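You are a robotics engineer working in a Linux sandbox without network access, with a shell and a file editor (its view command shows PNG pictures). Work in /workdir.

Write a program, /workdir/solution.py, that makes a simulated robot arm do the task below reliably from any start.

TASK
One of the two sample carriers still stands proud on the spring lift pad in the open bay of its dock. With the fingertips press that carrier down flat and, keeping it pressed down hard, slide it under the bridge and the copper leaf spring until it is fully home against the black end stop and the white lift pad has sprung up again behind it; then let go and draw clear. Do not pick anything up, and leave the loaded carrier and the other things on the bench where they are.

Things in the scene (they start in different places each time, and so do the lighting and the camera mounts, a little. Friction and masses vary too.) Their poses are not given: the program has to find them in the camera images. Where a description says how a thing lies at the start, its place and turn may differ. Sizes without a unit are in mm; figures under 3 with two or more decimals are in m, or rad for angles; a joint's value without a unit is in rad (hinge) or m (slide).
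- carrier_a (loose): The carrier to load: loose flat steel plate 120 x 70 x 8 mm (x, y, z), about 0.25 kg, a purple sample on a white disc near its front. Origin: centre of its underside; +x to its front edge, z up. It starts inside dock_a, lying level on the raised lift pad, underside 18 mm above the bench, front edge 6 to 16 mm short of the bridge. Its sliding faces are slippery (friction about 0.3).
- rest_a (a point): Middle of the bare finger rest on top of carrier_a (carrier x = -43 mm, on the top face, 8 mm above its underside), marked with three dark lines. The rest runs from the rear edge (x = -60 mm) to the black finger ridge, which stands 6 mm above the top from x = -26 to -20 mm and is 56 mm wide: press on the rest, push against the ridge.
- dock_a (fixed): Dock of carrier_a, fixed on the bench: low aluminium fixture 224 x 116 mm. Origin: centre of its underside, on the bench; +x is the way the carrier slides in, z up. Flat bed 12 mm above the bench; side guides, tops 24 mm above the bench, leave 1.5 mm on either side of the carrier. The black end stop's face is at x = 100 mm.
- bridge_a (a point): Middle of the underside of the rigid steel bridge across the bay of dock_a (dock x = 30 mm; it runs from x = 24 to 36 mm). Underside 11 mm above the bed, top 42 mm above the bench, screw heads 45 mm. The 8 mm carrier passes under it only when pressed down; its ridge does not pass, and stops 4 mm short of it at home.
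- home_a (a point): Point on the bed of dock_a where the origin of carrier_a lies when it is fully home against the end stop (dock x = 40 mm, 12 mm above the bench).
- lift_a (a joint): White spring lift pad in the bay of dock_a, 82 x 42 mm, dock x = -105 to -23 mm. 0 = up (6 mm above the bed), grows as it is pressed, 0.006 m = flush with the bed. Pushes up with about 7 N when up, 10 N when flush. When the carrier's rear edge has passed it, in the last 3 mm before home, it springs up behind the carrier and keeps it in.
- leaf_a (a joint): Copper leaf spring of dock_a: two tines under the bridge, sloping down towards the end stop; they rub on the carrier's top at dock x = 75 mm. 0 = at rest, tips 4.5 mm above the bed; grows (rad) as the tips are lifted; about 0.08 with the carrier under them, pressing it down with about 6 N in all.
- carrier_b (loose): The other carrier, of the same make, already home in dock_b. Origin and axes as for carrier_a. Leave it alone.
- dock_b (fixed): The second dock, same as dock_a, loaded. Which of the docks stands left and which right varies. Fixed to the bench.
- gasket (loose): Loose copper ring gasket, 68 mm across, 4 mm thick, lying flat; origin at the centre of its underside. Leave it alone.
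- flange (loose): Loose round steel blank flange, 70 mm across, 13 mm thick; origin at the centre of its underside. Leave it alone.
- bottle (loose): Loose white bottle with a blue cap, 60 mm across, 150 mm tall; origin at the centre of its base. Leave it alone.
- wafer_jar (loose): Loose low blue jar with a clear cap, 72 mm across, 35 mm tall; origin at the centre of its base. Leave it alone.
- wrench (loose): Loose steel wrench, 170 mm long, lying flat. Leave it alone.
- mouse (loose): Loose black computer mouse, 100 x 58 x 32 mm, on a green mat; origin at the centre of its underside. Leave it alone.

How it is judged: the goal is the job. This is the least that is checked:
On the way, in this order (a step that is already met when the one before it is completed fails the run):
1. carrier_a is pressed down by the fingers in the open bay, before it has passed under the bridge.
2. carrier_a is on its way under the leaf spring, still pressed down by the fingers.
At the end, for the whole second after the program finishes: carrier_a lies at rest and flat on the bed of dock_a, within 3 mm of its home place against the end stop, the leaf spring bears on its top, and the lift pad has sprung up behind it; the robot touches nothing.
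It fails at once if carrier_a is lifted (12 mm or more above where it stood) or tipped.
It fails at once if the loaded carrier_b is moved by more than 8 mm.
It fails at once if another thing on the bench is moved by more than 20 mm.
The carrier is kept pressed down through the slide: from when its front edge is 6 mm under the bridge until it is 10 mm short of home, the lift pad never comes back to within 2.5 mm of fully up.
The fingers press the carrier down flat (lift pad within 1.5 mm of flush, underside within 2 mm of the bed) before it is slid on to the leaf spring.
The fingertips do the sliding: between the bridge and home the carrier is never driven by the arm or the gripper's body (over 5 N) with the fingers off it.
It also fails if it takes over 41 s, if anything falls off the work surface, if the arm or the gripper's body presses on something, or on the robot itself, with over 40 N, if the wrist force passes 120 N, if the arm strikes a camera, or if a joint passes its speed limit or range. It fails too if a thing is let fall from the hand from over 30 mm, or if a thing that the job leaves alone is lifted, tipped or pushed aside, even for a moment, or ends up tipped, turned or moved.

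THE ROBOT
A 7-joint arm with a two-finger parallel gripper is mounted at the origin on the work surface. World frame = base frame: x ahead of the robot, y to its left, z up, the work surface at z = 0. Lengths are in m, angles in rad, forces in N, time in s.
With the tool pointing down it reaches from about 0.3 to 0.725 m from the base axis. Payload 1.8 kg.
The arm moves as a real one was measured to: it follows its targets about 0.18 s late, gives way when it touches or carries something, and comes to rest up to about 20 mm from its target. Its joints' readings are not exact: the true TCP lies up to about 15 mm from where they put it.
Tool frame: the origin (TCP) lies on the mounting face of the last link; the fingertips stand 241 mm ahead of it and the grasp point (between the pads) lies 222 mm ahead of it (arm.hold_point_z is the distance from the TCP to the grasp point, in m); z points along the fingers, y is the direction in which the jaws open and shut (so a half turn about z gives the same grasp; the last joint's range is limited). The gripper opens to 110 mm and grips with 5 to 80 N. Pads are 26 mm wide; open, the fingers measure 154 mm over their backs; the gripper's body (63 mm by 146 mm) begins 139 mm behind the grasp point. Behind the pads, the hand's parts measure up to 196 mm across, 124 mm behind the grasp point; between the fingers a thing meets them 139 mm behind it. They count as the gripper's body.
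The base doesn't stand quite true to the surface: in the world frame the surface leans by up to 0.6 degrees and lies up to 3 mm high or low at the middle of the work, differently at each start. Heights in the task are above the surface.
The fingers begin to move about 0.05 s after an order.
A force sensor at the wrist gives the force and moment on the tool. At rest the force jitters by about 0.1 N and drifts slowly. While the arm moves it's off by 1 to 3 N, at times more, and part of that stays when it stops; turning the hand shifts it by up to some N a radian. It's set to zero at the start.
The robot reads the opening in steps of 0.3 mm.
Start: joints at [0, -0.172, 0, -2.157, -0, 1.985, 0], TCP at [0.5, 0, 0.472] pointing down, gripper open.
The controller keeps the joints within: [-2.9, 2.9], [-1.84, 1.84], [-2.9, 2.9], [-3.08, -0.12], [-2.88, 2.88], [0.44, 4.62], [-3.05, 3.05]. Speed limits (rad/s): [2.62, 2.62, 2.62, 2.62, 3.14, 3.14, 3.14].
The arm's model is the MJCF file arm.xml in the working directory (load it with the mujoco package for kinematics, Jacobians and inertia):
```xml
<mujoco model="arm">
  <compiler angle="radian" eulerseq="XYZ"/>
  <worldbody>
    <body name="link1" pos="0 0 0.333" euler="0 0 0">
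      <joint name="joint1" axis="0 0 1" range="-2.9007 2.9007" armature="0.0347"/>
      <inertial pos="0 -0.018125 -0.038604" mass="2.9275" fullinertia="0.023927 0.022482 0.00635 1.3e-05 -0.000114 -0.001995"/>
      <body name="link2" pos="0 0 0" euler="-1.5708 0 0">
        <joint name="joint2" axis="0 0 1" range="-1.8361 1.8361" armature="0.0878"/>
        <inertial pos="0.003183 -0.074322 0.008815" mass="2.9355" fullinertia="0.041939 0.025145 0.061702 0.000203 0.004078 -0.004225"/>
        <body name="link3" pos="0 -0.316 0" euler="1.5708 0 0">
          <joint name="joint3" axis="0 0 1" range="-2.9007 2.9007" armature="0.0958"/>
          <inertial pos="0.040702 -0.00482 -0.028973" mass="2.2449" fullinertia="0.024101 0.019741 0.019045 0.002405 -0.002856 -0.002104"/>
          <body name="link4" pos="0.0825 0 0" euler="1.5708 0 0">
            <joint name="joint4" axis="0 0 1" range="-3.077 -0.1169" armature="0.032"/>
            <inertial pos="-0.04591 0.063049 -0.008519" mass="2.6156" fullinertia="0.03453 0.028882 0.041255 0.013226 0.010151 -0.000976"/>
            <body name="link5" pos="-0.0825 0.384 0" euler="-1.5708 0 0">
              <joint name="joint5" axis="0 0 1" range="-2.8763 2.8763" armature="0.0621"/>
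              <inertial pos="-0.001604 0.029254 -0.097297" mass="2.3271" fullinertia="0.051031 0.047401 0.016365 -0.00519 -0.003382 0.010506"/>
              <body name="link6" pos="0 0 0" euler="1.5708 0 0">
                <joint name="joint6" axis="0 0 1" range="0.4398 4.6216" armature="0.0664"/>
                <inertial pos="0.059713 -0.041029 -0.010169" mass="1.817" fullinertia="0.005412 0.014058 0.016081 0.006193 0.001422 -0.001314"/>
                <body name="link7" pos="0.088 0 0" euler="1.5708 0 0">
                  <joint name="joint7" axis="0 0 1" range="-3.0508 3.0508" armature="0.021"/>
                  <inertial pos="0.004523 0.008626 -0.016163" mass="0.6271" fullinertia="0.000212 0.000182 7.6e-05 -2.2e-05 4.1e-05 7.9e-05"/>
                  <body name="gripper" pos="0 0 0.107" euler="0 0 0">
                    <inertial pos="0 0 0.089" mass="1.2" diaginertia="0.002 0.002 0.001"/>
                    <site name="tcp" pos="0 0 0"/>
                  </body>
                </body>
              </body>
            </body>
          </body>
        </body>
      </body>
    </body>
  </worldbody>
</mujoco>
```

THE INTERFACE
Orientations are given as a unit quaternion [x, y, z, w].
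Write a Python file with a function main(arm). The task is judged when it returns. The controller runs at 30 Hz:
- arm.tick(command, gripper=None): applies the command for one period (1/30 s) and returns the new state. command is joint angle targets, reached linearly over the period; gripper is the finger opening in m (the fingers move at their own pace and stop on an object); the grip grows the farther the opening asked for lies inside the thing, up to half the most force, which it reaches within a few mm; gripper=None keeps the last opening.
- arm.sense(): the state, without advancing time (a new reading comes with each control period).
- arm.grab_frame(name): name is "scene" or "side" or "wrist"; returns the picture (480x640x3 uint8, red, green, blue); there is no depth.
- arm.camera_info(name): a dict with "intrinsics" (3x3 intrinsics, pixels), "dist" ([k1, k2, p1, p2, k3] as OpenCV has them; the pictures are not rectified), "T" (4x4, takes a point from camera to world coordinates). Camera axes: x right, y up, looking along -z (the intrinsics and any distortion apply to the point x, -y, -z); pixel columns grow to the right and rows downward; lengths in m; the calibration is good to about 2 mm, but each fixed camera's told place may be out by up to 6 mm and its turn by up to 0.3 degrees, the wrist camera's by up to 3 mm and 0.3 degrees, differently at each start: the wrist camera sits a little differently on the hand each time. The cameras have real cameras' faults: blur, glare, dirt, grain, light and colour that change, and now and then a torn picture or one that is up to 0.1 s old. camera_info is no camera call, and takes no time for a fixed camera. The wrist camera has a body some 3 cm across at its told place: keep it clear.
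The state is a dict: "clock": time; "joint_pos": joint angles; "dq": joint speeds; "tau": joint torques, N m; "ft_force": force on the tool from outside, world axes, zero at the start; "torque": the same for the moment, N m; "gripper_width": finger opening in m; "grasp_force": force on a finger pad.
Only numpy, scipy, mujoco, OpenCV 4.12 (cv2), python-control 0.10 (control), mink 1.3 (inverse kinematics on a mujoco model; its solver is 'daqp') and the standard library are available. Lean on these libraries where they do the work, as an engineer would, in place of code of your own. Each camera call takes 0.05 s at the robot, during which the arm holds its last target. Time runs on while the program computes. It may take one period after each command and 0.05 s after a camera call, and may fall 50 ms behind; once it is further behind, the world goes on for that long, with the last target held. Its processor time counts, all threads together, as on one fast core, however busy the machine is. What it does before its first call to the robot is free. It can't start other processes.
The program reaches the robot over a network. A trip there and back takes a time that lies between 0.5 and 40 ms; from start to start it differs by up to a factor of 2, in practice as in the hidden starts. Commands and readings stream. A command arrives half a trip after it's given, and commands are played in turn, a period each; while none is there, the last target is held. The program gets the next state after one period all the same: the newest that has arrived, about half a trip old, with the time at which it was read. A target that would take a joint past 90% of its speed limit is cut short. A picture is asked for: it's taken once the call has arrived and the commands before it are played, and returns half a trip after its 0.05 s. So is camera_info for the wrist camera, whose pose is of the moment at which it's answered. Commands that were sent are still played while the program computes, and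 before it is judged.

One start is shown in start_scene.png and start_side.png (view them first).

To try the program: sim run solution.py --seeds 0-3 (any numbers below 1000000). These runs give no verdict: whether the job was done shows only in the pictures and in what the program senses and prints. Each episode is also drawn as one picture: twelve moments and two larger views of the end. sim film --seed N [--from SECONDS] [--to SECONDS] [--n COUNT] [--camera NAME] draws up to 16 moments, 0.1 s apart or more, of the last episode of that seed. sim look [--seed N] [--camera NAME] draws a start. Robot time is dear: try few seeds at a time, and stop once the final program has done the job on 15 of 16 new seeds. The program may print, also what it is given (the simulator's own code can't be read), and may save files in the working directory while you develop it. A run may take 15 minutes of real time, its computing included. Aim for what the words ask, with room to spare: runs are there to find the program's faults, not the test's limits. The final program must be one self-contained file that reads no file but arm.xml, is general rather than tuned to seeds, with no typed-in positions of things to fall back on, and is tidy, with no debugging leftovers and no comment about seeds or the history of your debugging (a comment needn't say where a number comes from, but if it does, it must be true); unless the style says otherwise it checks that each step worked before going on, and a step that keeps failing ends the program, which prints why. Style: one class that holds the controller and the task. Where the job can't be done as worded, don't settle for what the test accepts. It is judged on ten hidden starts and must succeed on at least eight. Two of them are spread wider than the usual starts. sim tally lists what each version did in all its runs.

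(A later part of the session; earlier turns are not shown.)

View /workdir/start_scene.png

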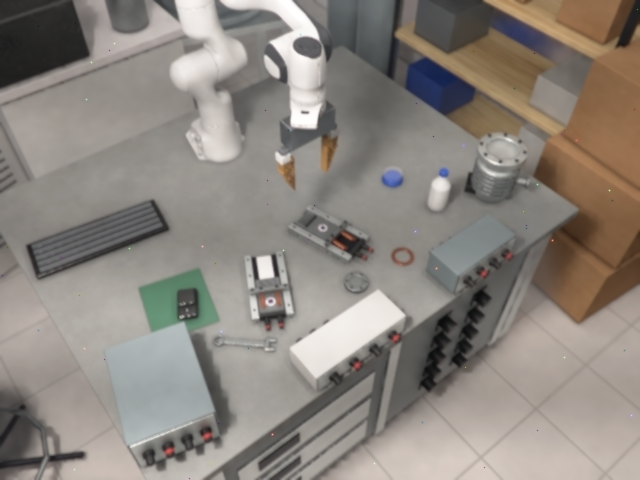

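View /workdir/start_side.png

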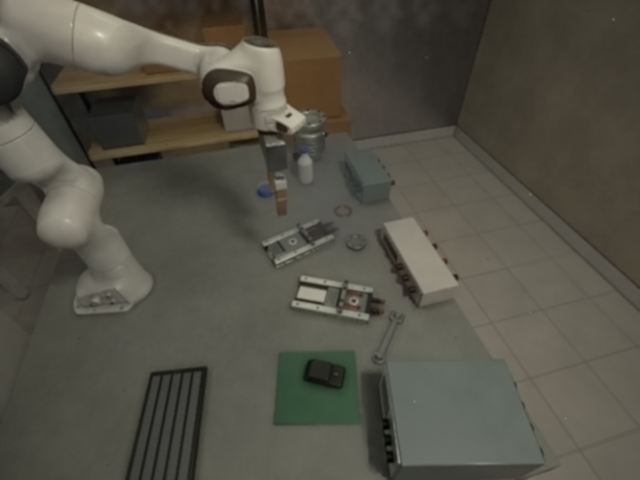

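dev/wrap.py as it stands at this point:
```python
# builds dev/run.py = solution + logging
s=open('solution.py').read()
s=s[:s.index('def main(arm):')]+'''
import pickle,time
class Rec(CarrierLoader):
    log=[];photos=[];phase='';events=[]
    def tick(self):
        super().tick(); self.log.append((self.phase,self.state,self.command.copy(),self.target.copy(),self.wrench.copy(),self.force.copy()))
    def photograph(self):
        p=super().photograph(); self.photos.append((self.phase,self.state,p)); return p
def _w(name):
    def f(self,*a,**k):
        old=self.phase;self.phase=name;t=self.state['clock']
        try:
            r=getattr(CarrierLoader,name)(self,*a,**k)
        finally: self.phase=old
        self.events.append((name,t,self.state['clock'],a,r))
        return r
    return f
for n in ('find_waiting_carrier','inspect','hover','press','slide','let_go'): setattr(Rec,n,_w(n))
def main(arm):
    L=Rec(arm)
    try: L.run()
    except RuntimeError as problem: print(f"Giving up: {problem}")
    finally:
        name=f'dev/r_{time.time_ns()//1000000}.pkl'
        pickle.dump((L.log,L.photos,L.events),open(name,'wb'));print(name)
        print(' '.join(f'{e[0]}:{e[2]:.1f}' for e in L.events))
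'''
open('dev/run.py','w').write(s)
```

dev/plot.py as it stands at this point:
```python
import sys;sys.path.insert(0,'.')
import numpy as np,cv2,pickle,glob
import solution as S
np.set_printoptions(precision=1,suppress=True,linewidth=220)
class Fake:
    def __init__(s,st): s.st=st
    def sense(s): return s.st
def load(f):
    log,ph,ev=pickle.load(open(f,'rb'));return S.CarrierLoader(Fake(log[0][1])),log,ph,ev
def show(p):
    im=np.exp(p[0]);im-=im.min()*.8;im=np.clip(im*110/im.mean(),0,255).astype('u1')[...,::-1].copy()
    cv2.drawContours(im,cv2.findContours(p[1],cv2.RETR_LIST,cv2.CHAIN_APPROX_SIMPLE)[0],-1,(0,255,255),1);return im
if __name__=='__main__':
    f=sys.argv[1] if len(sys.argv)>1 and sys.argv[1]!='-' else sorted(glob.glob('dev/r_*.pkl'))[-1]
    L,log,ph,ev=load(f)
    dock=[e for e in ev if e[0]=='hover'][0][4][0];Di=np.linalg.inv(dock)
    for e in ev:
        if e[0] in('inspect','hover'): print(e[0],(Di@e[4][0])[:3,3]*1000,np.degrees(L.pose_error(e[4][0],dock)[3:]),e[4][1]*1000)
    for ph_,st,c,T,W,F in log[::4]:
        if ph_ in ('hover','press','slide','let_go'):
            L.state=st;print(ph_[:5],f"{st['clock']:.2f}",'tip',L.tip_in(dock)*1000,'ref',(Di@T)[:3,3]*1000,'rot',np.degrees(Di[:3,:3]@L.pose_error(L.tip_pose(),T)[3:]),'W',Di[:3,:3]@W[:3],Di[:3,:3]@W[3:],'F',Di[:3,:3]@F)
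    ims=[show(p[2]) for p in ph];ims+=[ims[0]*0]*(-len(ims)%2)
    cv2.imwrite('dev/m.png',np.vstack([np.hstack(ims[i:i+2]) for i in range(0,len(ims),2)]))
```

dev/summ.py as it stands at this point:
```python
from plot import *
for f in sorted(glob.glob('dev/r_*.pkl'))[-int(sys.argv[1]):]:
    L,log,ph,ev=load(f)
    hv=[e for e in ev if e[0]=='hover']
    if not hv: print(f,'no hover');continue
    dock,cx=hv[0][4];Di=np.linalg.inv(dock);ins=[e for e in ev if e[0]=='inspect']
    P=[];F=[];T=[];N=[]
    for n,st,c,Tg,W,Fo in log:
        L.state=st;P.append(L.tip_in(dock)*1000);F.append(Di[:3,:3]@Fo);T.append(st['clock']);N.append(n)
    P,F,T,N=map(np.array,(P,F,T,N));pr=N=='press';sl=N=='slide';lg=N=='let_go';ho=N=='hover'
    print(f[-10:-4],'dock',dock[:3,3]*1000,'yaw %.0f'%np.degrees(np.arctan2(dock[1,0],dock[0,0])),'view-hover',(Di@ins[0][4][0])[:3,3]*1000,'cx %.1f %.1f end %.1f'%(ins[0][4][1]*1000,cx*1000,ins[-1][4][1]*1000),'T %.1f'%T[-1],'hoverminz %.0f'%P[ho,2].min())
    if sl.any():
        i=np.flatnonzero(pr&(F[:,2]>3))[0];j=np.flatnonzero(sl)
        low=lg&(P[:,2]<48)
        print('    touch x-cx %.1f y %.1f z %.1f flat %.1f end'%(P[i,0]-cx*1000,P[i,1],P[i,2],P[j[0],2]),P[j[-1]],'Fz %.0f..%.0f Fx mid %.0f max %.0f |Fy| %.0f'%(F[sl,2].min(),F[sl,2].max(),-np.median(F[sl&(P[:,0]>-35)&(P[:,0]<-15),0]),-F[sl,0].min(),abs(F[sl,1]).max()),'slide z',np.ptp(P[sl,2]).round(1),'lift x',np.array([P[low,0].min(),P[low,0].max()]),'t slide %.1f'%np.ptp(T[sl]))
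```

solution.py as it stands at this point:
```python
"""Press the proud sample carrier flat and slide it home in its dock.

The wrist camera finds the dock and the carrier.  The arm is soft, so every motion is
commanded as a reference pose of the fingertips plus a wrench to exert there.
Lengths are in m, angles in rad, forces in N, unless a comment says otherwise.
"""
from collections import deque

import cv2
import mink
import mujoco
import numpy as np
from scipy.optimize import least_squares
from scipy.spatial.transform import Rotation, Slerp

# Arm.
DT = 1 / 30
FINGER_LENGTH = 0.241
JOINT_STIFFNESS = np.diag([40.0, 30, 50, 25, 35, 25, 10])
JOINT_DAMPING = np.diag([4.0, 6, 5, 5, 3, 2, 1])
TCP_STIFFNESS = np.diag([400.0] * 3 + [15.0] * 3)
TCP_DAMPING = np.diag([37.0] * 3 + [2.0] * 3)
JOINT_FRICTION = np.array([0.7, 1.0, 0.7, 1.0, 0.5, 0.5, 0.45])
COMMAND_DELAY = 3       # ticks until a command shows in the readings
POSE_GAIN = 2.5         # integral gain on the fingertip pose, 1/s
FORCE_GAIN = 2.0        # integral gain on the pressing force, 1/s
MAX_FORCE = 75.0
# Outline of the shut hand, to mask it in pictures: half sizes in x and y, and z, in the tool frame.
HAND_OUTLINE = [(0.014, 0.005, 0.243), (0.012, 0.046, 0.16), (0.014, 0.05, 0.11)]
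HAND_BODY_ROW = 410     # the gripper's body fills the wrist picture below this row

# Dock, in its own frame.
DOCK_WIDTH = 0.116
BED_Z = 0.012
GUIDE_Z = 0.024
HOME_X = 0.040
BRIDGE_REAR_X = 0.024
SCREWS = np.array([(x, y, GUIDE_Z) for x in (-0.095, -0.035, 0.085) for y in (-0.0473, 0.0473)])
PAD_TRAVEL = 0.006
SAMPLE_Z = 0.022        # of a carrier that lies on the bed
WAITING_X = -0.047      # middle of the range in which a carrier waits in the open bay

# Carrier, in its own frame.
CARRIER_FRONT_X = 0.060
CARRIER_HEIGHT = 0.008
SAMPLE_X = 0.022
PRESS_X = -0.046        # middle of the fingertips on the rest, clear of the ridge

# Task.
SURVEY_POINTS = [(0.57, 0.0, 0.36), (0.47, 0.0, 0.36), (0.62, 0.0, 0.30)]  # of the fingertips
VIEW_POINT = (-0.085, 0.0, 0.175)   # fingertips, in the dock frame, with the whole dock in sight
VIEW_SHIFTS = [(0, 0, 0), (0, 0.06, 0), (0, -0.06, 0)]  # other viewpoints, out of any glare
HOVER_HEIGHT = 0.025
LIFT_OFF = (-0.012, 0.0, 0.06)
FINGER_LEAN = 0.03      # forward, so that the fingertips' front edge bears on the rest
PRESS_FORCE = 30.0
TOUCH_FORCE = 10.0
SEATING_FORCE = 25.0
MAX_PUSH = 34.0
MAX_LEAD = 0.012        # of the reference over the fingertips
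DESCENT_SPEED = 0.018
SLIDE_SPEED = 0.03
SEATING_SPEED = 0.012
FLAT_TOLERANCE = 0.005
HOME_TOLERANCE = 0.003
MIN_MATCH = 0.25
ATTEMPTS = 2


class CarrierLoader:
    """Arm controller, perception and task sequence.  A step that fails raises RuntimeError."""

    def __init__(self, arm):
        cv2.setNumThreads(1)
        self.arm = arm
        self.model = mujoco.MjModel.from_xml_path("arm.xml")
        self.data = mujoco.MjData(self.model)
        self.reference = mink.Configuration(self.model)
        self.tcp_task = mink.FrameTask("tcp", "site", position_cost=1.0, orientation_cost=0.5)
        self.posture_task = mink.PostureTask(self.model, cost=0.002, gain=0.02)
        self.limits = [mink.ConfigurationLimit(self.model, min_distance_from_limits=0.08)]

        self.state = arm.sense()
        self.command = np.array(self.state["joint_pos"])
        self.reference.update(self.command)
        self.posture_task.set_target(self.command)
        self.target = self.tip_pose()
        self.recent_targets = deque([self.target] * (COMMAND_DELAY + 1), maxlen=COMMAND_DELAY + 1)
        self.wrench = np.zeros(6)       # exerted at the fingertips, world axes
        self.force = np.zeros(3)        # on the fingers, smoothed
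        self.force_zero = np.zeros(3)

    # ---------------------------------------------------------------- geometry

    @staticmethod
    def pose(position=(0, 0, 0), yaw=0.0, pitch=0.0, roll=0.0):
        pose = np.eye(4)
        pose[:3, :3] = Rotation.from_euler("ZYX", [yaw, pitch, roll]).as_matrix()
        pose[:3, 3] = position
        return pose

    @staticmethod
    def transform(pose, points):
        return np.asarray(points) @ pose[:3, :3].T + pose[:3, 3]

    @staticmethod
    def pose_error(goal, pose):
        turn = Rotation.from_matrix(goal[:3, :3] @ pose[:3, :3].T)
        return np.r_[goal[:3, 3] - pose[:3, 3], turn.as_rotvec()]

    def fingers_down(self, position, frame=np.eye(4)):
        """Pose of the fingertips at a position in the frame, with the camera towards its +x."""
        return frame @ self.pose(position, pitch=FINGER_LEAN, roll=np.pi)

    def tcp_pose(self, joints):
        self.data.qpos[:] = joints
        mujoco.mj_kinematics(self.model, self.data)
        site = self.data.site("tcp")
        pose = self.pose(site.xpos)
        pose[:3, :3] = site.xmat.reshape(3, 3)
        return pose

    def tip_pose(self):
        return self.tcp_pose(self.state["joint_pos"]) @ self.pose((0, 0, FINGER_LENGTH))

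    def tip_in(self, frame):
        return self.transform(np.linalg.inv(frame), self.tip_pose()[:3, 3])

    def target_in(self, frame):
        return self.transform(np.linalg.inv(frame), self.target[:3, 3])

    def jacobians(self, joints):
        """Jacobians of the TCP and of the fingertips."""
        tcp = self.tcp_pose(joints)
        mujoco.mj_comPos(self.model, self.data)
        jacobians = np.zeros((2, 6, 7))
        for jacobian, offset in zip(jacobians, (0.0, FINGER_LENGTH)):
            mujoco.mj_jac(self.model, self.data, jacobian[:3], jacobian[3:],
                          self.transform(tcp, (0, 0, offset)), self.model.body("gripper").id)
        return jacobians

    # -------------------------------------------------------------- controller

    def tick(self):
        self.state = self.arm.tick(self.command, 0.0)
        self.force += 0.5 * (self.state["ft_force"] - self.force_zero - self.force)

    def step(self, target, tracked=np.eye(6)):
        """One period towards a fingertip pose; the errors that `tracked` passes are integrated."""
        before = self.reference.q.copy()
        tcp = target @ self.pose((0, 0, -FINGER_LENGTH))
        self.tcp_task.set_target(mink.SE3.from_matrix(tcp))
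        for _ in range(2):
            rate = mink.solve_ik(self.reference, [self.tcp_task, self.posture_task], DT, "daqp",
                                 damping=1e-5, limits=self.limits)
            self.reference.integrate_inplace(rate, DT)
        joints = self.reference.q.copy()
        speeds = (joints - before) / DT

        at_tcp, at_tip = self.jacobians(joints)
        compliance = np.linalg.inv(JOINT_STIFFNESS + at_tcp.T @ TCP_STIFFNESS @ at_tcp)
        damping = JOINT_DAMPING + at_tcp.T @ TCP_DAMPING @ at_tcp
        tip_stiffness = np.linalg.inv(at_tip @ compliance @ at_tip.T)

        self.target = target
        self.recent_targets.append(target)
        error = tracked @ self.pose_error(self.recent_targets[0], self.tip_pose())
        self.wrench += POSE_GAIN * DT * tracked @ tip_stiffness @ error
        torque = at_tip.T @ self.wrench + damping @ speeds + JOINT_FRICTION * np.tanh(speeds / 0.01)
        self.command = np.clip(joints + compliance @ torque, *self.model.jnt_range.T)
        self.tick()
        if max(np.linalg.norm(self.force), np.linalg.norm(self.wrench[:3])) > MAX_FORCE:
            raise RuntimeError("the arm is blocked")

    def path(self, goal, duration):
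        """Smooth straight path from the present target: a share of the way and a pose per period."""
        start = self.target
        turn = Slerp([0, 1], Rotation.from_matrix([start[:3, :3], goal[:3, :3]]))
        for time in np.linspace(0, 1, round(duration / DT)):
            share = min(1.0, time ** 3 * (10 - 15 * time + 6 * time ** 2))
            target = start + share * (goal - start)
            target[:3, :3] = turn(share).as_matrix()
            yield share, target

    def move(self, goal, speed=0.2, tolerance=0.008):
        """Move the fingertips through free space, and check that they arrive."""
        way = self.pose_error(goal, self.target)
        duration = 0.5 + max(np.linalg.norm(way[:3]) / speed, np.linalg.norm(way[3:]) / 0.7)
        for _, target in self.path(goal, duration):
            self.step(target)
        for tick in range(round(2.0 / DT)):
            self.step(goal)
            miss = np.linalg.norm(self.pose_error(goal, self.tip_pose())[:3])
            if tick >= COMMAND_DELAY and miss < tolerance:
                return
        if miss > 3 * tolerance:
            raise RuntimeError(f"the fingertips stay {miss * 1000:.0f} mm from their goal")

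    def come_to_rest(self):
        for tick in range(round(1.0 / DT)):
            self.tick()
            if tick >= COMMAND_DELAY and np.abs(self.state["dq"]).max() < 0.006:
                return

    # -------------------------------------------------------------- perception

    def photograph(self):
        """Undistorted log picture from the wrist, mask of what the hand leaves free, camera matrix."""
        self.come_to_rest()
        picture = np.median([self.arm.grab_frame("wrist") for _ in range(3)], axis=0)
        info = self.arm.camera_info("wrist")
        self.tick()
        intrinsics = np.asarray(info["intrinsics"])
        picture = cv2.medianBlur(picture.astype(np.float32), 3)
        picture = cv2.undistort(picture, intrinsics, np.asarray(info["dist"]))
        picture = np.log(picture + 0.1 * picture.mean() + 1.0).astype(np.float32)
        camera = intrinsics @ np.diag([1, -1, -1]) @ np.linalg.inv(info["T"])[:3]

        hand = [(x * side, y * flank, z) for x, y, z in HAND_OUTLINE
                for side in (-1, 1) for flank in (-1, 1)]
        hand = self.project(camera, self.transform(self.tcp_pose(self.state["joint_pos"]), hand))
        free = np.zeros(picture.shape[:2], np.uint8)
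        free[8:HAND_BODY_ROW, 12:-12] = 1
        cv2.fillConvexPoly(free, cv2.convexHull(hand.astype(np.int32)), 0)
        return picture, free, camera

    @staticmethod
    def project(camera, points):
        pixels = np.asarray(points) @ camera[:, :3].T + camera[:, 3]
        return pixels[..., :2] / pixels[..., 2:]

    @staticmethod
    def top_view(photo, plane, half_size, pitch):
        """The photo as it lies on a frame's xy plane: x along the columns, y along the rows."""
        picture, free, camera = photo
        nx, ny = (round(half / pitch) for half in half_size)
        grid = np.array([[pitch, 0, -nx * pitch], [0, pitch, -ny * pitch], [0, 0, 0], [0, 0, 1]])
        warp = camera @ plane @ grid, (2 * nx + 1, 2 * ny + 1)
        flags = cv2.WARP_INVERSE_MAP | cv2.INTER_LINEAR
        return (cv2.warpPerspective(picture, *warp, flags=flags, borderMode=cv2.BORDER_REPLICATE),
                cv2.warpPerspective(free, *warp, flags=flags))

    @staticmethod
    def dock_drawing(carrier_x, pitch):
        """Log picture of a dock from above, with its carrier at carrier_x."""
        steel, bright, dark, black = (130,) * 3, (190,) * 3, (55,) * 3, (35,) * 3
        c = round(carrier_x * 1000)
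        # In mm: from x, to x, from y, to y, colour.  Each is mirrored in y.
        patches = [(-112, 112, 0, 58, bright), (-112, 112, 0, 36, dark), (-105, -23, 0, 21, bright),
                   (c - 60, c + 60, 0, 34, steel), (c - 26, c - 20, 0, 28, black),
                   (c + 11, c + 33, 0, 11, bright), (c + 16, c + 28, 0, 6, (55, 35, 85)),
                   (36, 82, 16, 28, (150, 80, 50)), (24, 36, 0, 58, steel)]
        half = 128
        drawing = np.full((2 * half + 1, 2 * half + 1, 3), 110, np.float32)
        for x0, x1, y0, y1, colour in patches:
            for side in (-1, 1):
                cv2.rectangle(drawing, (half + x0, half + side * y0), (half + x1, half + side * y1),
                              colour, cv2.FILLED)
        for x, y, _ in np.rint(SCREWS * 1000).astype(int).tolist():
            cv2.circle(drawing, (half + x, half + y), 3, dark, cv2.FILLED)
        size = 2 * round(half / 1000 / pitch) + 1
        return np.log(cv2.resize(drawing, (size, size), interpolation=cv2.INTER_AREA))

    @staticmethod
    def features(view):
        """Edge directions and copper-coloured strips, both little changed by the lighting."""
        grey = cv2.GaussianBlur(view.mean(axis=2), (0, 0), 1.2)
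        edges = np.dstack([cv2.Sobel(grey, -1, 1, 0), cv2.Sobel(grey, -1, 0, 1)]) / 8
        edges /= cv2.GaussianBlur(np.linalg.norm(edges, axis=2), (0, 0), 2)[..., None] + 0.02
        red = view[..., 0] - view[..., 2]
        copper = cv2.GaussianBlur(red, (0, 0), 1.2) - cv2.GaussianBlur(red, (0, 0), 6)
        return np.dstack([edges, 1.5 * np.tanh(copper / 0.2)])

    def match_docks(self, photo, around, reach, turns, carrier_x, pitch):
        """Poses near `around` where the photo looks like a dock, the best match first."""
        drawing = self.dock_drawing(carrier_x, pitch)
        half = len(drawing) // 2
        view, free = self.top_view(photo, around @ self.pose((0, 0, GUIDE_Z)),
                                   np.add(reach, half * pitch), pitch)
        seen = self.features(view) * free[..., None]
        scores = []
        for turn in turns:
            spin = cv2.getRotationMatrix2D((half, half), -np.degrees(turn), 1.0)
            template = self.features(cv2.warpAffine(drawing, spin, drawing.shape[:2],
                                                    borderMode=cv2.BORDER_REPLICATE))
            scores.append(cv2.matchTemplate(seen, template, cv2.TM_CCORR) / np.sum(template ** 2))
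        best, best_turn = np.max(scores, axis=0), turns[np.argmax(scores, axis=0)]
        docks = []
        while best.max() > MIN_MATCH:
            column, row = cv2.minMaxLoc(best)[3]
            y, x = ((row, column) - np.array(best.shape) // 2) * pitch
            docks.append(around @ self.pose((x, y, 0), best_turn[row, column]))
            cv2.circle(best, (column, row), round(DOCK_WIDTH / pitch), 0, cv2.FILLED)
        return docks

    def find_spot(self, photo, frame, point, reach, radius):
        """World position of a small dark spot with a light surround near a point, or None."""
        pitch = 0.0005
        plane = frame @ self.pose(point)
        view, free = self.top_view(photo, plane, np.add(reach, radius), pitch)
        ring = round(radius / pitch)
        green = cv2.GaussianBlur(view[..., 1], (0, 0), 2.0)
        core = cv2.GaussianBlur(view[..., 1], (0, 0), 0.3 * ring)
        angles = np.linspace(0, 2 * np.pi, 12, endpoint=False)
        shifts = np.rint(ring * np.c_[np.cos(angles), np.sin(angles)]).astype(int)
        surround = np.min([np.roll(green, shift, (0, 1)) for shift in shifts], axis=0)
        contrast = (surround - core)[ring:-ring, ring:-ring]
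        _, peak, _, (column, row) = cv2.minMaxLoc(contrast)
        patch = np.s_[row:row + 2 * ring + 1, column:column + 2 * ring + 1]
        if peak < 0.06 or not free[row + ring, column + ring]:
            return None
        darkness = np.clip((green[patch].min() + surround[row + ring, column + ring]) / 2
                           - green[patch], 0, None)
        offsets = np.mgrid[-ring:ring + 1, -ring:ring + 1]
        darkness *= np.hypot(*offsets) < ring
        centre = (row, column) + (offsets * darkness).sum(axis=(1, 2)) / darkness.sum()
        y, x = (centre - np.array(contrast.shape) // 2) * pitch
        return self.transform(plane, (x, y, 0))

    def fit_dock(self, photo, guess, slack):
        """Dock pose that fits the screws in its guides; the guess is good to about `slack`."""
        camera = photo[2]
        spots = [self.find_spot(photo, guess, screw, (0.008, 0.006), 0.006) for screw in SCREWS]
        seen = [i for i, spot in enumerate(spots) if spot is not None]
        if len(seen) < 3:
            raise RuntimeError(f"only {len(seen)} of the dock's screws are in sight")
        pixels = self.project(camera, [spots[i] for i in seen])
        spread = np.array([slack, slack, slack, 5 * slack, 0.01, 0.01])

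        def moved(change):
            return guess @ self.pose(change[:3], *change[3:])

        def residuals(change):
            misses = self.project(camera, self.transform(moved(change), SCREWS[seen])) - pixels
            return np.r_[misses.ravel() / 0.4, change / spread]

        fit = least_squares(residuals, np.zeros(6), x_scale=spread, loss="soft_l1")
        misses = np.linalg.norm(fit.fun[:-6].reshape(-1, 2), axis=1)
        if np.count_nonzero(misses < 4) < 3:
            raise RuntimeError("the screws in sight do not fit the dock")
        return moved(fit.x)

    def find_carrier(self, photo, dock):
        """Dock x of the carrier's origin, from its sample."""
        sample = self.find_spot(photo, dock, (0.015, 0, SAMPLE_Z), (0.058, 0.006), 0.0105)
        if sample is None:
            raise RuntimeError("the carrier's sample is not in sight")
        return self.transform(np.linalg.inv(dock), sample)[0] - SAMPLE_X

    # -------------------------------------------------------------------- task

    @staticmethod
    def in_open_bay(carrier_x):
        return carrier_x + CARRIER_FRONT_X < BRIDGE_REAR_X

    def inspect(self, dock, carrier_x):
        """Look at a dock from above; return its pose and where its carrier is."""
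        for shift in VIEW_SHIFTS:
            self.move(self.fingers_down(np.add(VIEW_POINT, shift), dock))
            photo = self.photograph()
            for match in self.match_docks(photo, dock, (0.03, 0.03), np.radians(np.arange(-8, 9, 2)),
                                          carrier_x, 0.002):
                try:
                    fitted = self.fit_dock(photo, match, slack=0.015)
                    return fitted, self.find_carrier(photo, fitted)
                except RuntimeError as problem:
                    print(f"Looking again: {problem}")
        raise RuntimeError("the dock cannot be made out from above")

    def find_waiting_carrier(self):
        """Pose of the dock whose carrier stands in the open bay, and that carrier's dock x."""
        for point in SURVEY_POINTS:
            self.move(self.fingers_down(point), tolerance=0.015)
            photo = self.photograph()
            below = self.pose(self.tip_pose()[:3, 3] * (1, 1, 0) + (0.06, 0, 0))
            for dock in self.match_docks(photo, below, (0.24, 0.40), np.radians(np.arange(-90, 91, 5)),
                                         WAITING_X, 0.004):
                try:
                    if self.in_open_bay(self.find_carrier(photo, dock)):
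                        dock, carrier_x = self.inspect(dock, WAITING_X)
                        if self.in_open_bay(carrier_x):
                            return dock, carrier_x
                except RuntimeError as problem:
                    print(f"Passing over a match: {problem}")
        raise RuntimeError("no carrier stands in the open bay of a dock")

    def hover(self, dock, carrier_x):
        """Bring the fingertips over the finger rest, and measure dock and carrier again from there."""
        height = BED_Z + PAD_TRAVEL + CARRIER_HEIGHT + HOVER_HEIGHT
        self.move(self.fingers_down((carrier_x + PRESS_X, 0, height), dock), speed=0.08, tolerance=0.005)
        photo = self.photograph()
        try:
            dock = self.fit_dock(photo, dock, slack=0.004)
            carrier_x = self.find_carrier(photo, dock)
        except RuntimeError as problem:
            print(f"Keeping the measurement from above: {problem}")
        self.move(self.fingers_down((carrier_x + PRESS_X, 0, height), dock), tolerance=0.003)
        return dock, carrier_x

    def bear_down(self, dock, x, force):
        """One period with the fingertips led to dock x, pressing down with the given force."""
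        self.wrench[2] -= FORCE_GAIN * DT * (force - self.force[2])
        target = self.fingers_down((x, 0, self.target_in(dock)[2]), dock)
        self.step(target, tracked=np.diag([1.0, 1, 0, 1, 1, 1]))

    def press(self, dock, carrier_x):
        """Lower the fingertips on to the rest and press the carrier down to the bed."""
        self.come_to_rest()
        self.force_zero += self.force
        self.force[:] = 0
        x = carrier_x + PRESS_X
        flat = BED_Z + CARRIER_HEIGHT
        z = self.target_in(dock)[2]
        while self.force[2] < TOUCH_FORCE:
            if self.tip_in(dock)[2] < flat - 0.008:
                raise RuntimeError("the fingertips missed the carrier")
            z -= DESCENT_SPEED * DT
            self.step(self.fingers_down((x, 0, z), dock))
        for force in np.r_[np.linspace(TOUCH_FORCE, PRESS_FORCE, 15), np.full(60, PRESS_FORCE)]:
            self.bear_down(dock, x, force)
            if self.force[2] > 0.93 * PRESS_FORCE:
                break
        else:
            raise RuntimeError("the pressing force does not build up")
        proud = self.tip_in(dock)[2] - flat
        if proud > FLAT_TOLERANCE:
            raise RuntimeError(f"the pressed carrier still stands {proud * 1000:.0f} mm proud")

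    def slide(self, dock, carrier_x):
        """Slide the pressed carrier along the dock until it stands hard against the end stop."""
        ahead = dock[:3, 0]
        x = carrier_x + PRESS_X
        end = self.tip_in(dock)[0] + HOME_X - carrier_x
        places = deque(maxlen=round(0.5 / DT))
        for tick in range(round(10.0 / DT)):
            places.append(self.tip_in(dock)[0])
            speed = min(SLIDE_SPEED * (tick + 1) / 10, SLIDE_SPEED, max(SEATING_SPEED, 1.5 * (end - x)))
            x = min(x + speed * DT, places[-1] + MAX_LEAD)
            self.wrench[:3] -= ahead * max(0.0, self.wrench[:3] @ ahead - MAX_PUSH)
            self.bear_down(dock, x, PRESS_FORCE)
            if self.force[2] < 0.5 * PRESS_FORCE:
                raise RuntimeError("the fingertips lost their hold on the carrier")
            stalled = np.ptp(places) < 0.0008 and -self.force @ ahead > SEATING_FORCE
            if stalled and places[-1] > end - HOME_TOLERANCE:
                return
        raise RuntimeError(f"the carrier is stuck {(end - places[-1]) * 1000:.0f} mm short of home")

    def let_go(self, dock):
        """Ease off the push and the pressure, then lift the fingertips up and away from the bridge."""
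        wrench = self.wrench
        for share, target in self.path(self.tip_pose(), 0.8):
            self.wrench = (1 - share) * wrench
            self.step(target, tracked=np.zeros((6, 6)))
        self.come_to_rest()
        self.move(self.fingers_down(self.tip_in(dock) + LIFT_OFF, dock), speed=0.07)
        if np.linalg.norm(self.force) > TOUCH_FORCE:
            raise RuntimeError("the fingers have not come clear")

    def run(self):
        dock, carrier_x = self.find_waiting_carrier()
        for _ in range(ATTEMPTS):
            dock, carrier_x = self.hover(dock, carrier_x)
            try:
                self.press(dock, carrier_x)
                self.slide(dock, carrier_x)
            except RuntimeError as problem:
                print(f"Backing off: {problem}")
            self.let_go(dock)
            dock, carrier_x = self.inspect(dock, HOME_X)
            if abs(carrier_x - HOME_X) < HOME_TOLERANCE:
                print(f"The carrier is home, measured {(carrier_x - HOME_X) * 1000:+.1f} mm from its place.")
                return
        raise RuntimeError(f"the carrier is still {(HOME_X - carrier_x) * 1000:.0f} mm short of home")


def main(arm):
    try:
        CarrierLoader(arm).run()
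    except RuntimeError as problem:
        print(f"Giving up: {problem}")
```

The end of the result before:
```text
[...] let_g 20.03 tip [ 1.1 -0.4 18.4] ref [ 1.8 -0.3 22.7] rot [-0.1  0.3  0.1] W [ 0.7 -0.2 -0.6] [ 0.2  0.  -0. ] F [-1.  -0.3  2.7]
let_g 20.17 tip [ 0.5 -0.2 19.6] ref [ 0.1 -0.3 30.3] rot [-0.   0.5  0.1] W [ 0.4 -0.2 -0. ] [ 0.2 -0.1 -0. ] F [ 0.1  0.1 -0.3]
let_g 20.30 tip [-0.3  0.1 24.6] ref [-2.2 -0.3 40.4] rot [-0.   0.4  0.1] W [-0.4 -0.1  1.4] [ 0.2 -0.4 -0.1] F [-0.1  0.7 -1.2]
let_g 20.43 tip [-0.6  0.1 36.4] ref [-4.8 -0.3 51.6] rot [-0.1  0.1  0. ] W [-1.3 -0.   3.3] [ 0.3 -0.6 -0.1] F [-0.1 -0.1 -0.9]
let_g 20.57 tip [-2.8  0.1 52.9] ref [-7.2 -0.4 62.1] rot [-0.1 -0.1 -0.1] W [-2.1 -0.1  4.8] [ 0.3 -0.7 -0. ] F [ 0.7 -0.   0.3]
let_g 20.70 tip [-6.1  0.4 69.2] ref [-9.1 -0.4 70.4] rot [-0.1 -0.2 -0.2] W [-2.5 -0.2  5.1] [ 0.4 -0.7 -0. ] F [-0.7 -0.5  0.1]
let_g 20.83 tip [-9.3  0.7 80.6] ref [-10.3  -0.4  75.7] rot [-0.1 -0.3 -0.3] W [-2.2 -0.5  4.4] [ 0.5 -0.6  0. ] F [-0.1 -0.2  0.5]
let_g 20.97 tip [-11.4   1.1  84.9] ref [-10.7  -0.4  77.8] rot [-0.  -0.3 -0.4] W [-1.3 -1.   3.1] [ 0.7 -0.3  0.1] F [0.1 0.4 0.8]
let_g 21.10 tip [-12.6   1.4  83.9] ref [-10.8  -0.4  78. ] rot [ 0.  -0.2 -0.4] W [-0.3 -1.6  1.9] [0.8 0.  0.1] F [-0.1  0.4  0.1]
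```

```bash
cd /workdir; python - <<'E'
s=open('solution.py').read()
def rep(a,b):
    global s
    assert s.count(a)==1,a
    s=s.replace(a,b)
rep("VIEW_SHIFTS = [(0, 0, 0), (0, 0.06, 0), (0, -0.06, 0)]  # other viewpoints, out of any glare\n",
"# Sideways shifts of that view, tried in turn, since glare can hide the marks from any one place.\nSTRAIGHT_VIEWS = (0.0, 0.06, 0.12)\nSLANTED_VIEWS = (0.12, 0.16, 0.08)\n")
rep("PAD_TRAVEL = 0.006\n","PAD_X = -0.064\nPAD_WIDTH = 0.042\nPAD_TRAVEL = 0.006\n")
rep("FLAT_TOLERANCE = 0.005\nHOME_TOLERANCE = 0.003","MIN_STROKE = 0.0045\nHOME_TOLERANCE = 0.0025")
rep("PRESS_X = -0.046 ","PRESS_X = -0.045 ")
rep("TOUCH_FORCE = 10.0\n","TOUCH_FORCE = 2.0\nBEARING_FORCE = 10.0\n")
rep('''    # -------------------------------------------------------------------- task
''','''    def pad_height(self, photo, dock):
        """Height of the lift pad above the bed, from where its far edge shows in a slanted photo."""
        pitch = 0.00025
        camera = photo[2] @ dock
        _, eye_y, eye_z = -np.linalg.solve(camera[:, :3], camera[:, 3])
        away = -np.sign(eye_y)
        edge_y = away * PAD_WIDTH / 2
        view, _ = self.top_view(photo, dock @ self.pose((PAD_X, edge_y, BED_Z)), (0.02, 0.006), pitch)
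        profile = np.exp(view).mean(axis=(1, 2))
        fall = np.clip(-away * np.gradient(profile), 0, None) ** 2
        shift = np.average(np.arange(len(fall)) - len(fall) // 2, weights=fall + 1e-9) * pitch
        return (eye_z - BED_Z) * shift / (edge_y + shift - eye_y)

    # -------------------------------------------------------------------- task
''')
rep('''    def inspect(self, dock, carrier_x):
        """Look at a dock from above; return its pose and where its carrier is."""
        for shift in VIEW_SHIFTS:
            self.move(self.fingers_down(np.add(VIEW_POINT, shift), dock))
''','''    def inspect(self, dock, carrier_x, views):
        """Look at a dock from above; return its pose, where its carrier is, and the photo."""
        inwards = np.array([0, -np.copysign(1, dock[1, 3]), 0])
        for shift in views:
            self.move(self.fingers_down(VIEW_POINT + shift * inwards, dock))
''')
rep("return fitted, self.find_carrier(photo, fitted)","return fitted, self.find_carrier(photo, fitted), photo")
rep("dock, carrier_x = self.inspect(dock, WAITING_X)","dock, carrier_x, _ = self.inspect(dock, WAITING_X, STRAIGHT_VIEWS)")
a=s.index("        flat = BED_Z + CARRIER_HEIGHT");b=s.index("    def slide(")
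s=s[:a]+'''        z = touch_z = self.target_in(dock)[2]
        while self.force[2] < BEARING_FORCE:
            tip_z = self.tip_in(dock)[2]
            if tip_z < BED_Z - 0.002:
                raise RuntimeError("the fingertips missed the carrier")
            if self.force[2] < TOUCH_FORCE:
                touch_z = tip_z
            z -= DESCENT_SPEED * DT
            self.step(self.fingers_down((x, 0, z), dock))
        for force in np.r_[np.linspace(BEARING_FORCE, PRESS_FORCE, 10), np.full(90, PRESS_FORCE)]:
            self.bear_down(dock, x, force)
            if self.force[2] > 0.93 * PRESS_FORCE:
                break
        else:
            raise RuntimeError("the pressing force does not build up")
        stroke = touch_z - self.tip_in(dock)[2]
        if self.in_open_bay(carrier_x) and stroke < MIN_STROKE:
            raise RuntimeError(f"the carrier went down only {stroke * 1000:.1f} mm")

'''+s[b:]
rep("np.linalg.norm(self.force) > TOUCH_FORCE","np.linalg.norm(self.force) > BEARING_FORCE")
a=s.index("            dock, carrier_x = self.inspect(dock, HOME_X)");b=s.index("def main(")
s=s[:a]+'''            dock, carrier_x, photo = self.inspect(dock, HOME_X, SLANTED_VIEWS)
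            short = HOME_X - carrier_x
            if short < HOME_TOLERANCE:
                break
        else:
            raise RuntimeError(f"the carrier is still {short * 1000:.0f} mm short of home")
        pad = self.pad_height(photo, dock)
        if pad < PAD_TRAVEL / 2:
            raise RuntimeError(f"the carrier is home, but the lift pad shows only {pad * 1000:.1f} mm up")
        print(f"Loaded: carrier {short * 1000:.1f} mm from home, lift pad {pad * 1000:.1f} mm up.")


'''+s[b:]
open('solution.py','w').write(s)
E
python dev/wrap.py; sim run dev/run.py --seeds 18,20,24,41,42,60 | grep -v -e drawn -e peaks; python dev/summ.py 6
cat > dev/sheet.py <<'E'
from plot import *
rows=[]
for f in sorted(glob.glob('dev/r_*.pkl'))[-int(sys.argv[1]):]:
    L,log,ph,ev=load(f);ims=[cv2.resize(show(p[2])[:330],(448,231),interpolation=cv2.INTER_AREA) for p in ph[:3]+ph[-1:]]
    ims+=[ims[0]*0]*(4-len(ims));cv2.putText(ims[0],f[-10:-4]+f' n={len(ph)}',(5,220),0,.6,(0,255,0),2);rows.append(np.hstack(ims))
cv2.imwrite('dev/m.png',np.vstack(rows))
E
python dev/sheet.py 6
```

View /workdir/dev/m.png

```text
seed 18: ran (24.26 s, 0.4 s of it while the program computed)
  printed:
    Loaded: carrier 1.0 mm from home, lift pad 4.6 mm up.
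    dev/r_1799219091127.pkl
    inspect:4.8 find_waiting_carrier:4.8 hover:7.8 press:11.5 slide:18.1 let_go:20.6 inspect:22.8
seed 20: ran (24.34 s, 0.68 s of it while the program computed)
  printed:
    Loaded: carrier 0.7 mm from home, lift pad 4.9 mm up.
    dev/r_1799219093000.pkl
    inspect:5.4 find_waiting_carrier:5.4 hover:8.5 press:12.3 slide:18.2 let_go:20.7 inspect:22.9
seed 24: ran (23.9 s, 0.44 s of it while the program computed)
  printed:
    Loaded: carrier 0.4 mm from home, lift pad 6.1 mm up.
    dev/r_1799219090374.pkl
    inspect:5.1 find_waiting_carrier:5.1 hover:8.1 press:11.8 slide:17.7 let_go:20.2 inspect:22.5
seed 41: ran (23.82 s, 0.46 s of it while the program computed)
  printed:
    Loaded: carrier 1.0 mm from home, lift pad 5.7 mm up.
    dev/r_1799219090796.pkl
    inspect:4.6 find_waiting_carrier:4.6 hover:7.7 press:11.5 slide:17.6 let_go:20.0 inspect:22.4
seed 42: ran (23.92 s, 0.73 s of it while the program computed)
  printed:
    Loaded: carrier 0.6 mm from home, lift pad 4.5 mm up.
    dev/r_1799219161605.pkl
    inspect:5.0 find_waiting_carrier:5.0 hover:8.1 press:11.8 slide:17.8 let_go:20.3 inspect:22.6
seed 60: ran (24.29 s, 0.47 s of it while the program computed)
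  printed:
    Loaded: carrier 1.2 mm from home, lift pad 4.5 mm up.
    dev/r_1799219158570.pkl
    inspect:4.8 find_waiting_carrier:4.8 hover:8.0 press:11.6 slide:18.0 let_go:20.5 inspect:22.9
6 run
090374 dock [ 626.4 -202.     7.2] yaw -0 view-hover [-0.8 -2.1  0.4] cx -44.1 -44.1 end 39.6 T 22.5 hoverminz 52
    touch x-cx -44.4 y -0.2 z 25.4 flat 17.7 end [ 0.4 -0.5 18.8] Fz 27..33 Fx mid 15 max 25 |Fy| 1 slide z 1.3 lift x [-4.4  0.5] t slide 5.9
090796 dock [672.6 -54.7  13.2] yaw 11 view-hover [-1.5 -2.2  0.1] cx -51.2 -51.3 end 39.0 T 22.4 hoverminz 51
    touch x-cx -44.9 y -1.1 z 21.9 flat 14.1 end [ 1.7 -0.  15.4] Fz 26..32 Fx mid 14 max 25 |Fy| 2 slide z 1.5 lift x [-3.4  1.7] t slide 6.1
091127 dock [ 580.8 -186.    11.7] yaw -15 view-hover [-0.3 -2.5  0.3] cx -51.2 -51.3 end 39.0 T 22.8 hoverminz 52
    touch x-cx -44.6 y -0.5 z 22.2 flat 14.6 end [ 4.4 -0.1 15.8] Fz 25..33 Fx mid 12 max 26 |Fy| 2 slide z 1.4 lift x [-0.9  4.7] t slide 6.6
093000 dock [ 455.2 -230.6    9.1] yaw 0 view-hover [-1.8 -2.   0.4] cx -47.8 -47.8 end 39.3 T 22.9 hoverminz 51
    touch x-cx -44.9 y -0.2 z 22.9 flat 15.4 end [ 3.5 -0.1 16.8] Fz 28..35 Fx mid 12 max 25 |Fy| 2 slide z 1.7 lift x [-2.3  3.9] t slide 5.9
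158570 dock [ 677.6 -119.8    8.9] yaw 16 view-hover [-1.1 -2.2  0.2] cx -49.2 -49.2 end 38.8 T 22.9 hoverminz 51
    touch x-cx -44.6 y -0.4 z 24.8 flat 17.0 end [ 0.6 -0.3 18.3] Fz 26..32 Fx mid 14 max 25 |Fy| 2 slide z 1.4 lift x [-4.7  0.7] t slide 6.4
161605 dock [480.7 205.   12.1] yaw 6 view-hover [ 0.6 -2.5  0.6] cx -47.8 -47.8 end 39.4 T 22.6 hoverminz 51
    touch x-cx -44.7 y -0.3 z 24.1 flat 16.5 end [ 3.2 -0.  16.6] Fz 25..35 Fx mid 12 max 25 |Fy| 1 slide z 0.7 lift x [-2.   3.4] t slide 6.0
```

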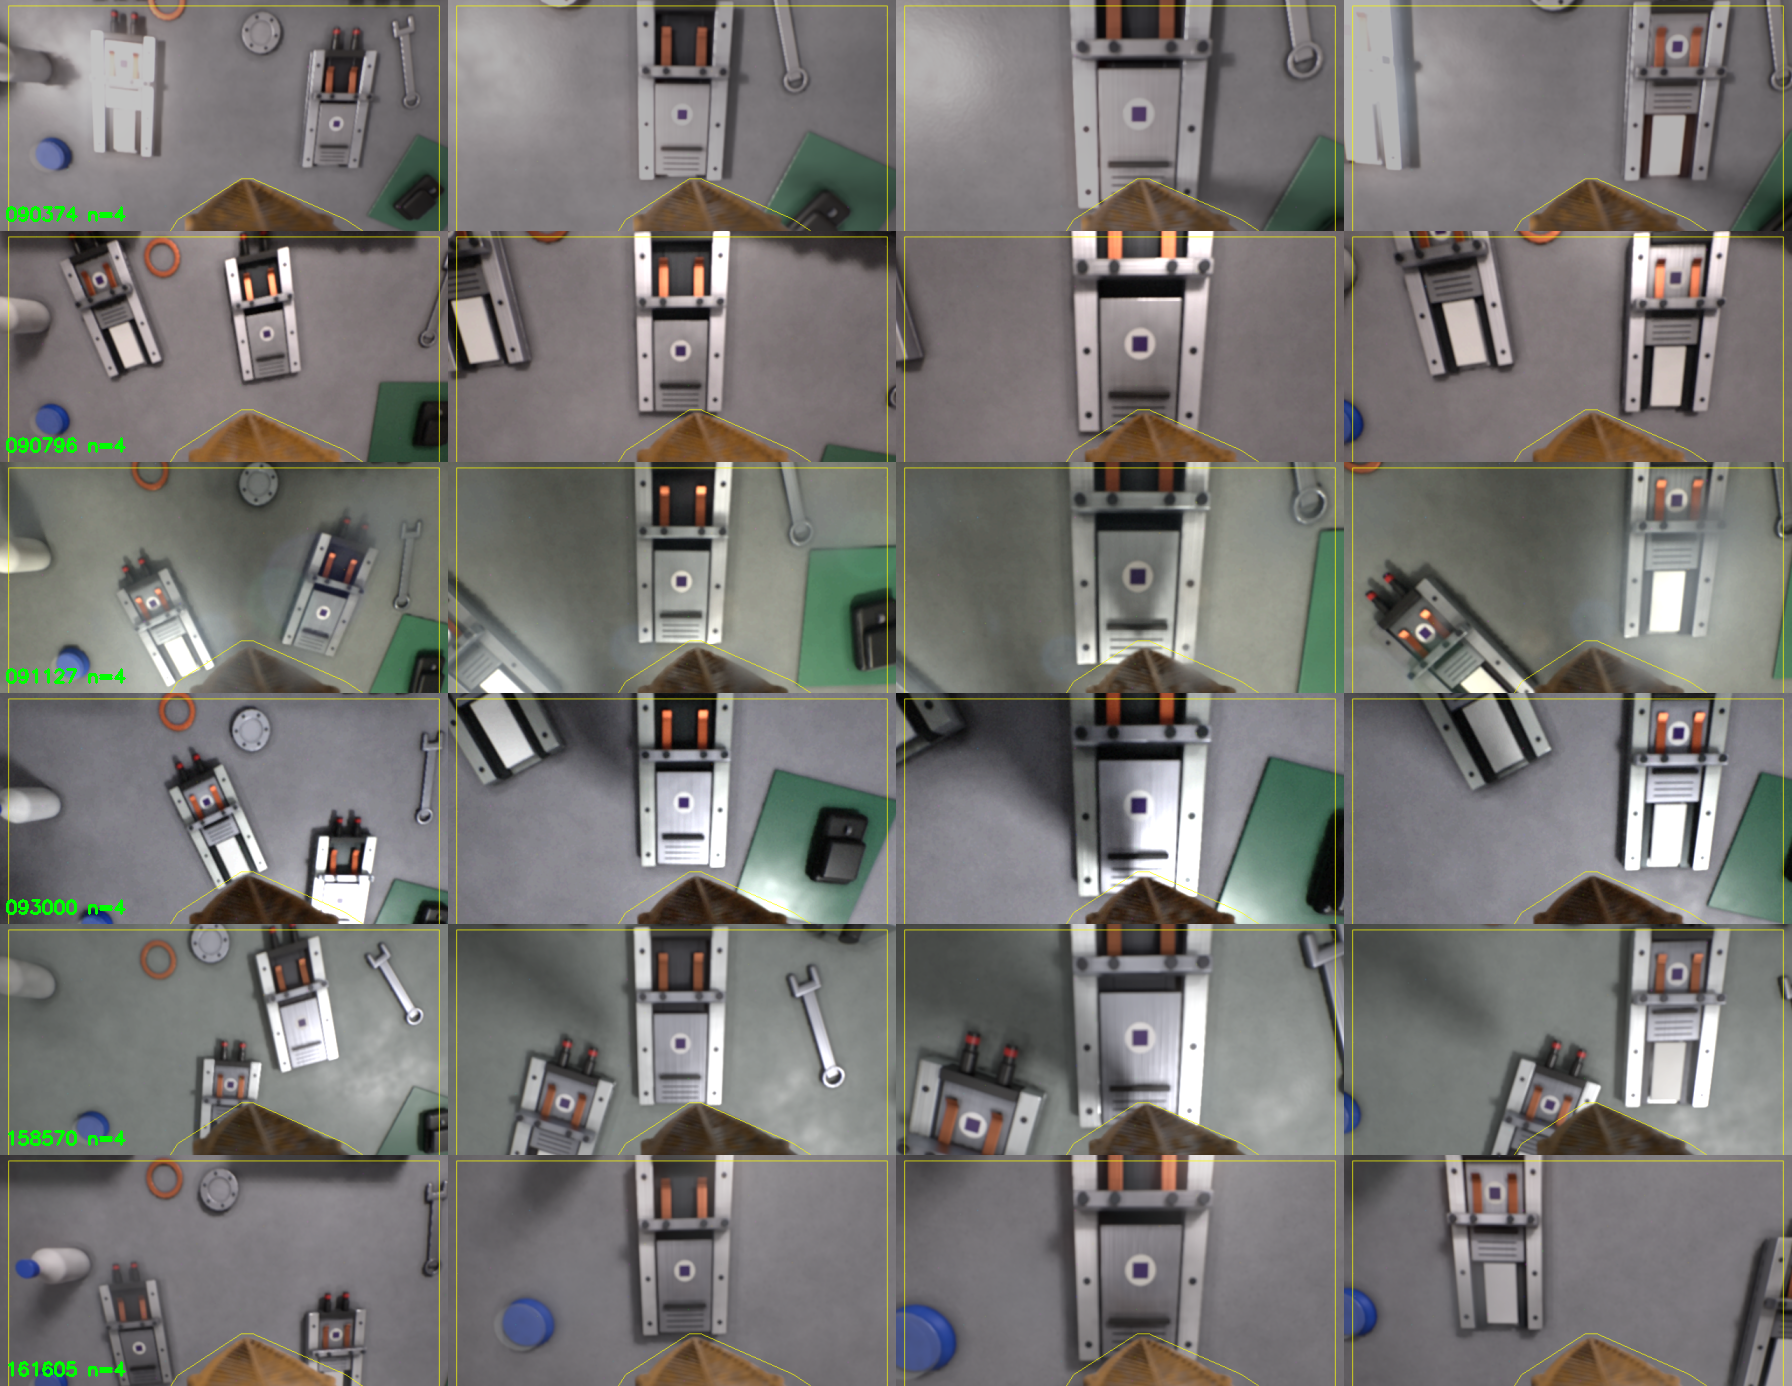

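```bash
cd /workdir; cat > dev/margins.py <<'E'
from plot import *
S.MIN_MATCH=.12
mm=cv2.minMaxLoc
for f in sorted(glob.glob('dev/r_*.pkl'))[1:]:
    L,log,ph,ev=load(f);p=ph[0];L.state=p[1]
    sc=[]
    def spy(a):
        r=mm(a);sc.append(r[1]);return r
    cv2.minMaxLoc=spy
    ds=L.match_docks(p[2],L.pose(L.tip_pose()[:3,3]*(1,1,0)+(.06,0,0)),(.24,.4),np.radians(np.arange(-90,91,5)),-.047,.004)
    cv2.minMaxLoc=mm;o=''
    for d,s in list(zip(ds,sc))[:4]:
        o+=' | %.2f (%.2f %.2f)'%(s,*d[:2,3])
        try:
            o+=' c%.0f'%(L.find_carrier(p[2],d)*1000);D=L.fit_dock(p[2],d,.015);o+=' fit %.1f'%(L.find_carrier(p[2],D)*1000)
            if L.find_carrier(p[2],D)>0:o+=' pad %.1f'%(L.pad_height(p[2],D)*1000)
        except RuntimeError: o+=' -'
    print(f[-10:-4],o)
E
python dev/margins.py
```

```text
930732  | 0.74 (0.55 0.10) c-46 fit -47.7 | 0.48 (0.53 -0.08) c40 fit 39.1 pad 6.1 | 0.22 (0.66 -0.03) - | 0.17 (0.59 0.37) -
931828  | 0.77 (0.64 -0.16) c-50 fit -52.3 | 0.51 (0.66 0.10) c38 fit 38.7 pad 3.4 | 0.24 (0.73 -0.02) - | 0.22 (0.76 -0.13) c-24 -
932012  | 0.64 (0.65 0.20) c-48 fit -46.1 | 0.49 (0.67 -0.08) c37 fit 38.8 pad 6.2 | 0.22 (0.77 0.16) - | 0.19 (0.53 0.23) -
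933937  | 0.67 (0.62 -0.21) c-48 fit -51.5 | 0.54 (0.63 0.04) c39 fit 39.3 pad 14.9 | 0.19 (0.73 -0.29) - | 0.19 (0.73 -0.14) -
090374  | 0.75 (0.62 -0.21) c-44 fit -44.3 | 0.30 (0.65 0.22) c42 - | 0.20 (0.75 -0.21) - | 0.18 (0.52 0.22) -
090796  | 0.81 (0.67 -0.06) c-48 fit -51.2 | 0.54 (0.68 0.23) c37 fit 39.0 pad 5.2 | 0.23 (0.79 -0.04) - | 0.20 (0.77 0.09) -
091127  | 0.61 (0.58 -0.20) c-52 fit -51.5 | 0.43 (0.51 0.14) c41 fit 39.3 pad 3.7 | 0.18 (0.73 -0.24) - | 0.17 (0.63 0.10) -
093000  | 0.55 (0.44 -0.24) c-45 fit -48.6 | 0.54 (0.58 0.02) c39 fit 39.2 pad 4.6 | 0.25 (0.72 0.08) c-63 - | 0.25 (0.56 -0.24) c-13 -
158570  | 0.78 (0.67 -0.13) c-49 fit -49.2 | 0.35 (0.46 0.01) c43 - | 0.24 (0.79 -0.10) - | 0.21 (0.61 -0.01) -
161605  | 0.57 (0.48 0.20) c-48 fit -49.0 | 0.35 (0.42 -0.23) c46 fit 40.0 pad 4.9 | 0.18 (0.53 -0.22) - | 0.18 (0.72 0.14) -
```

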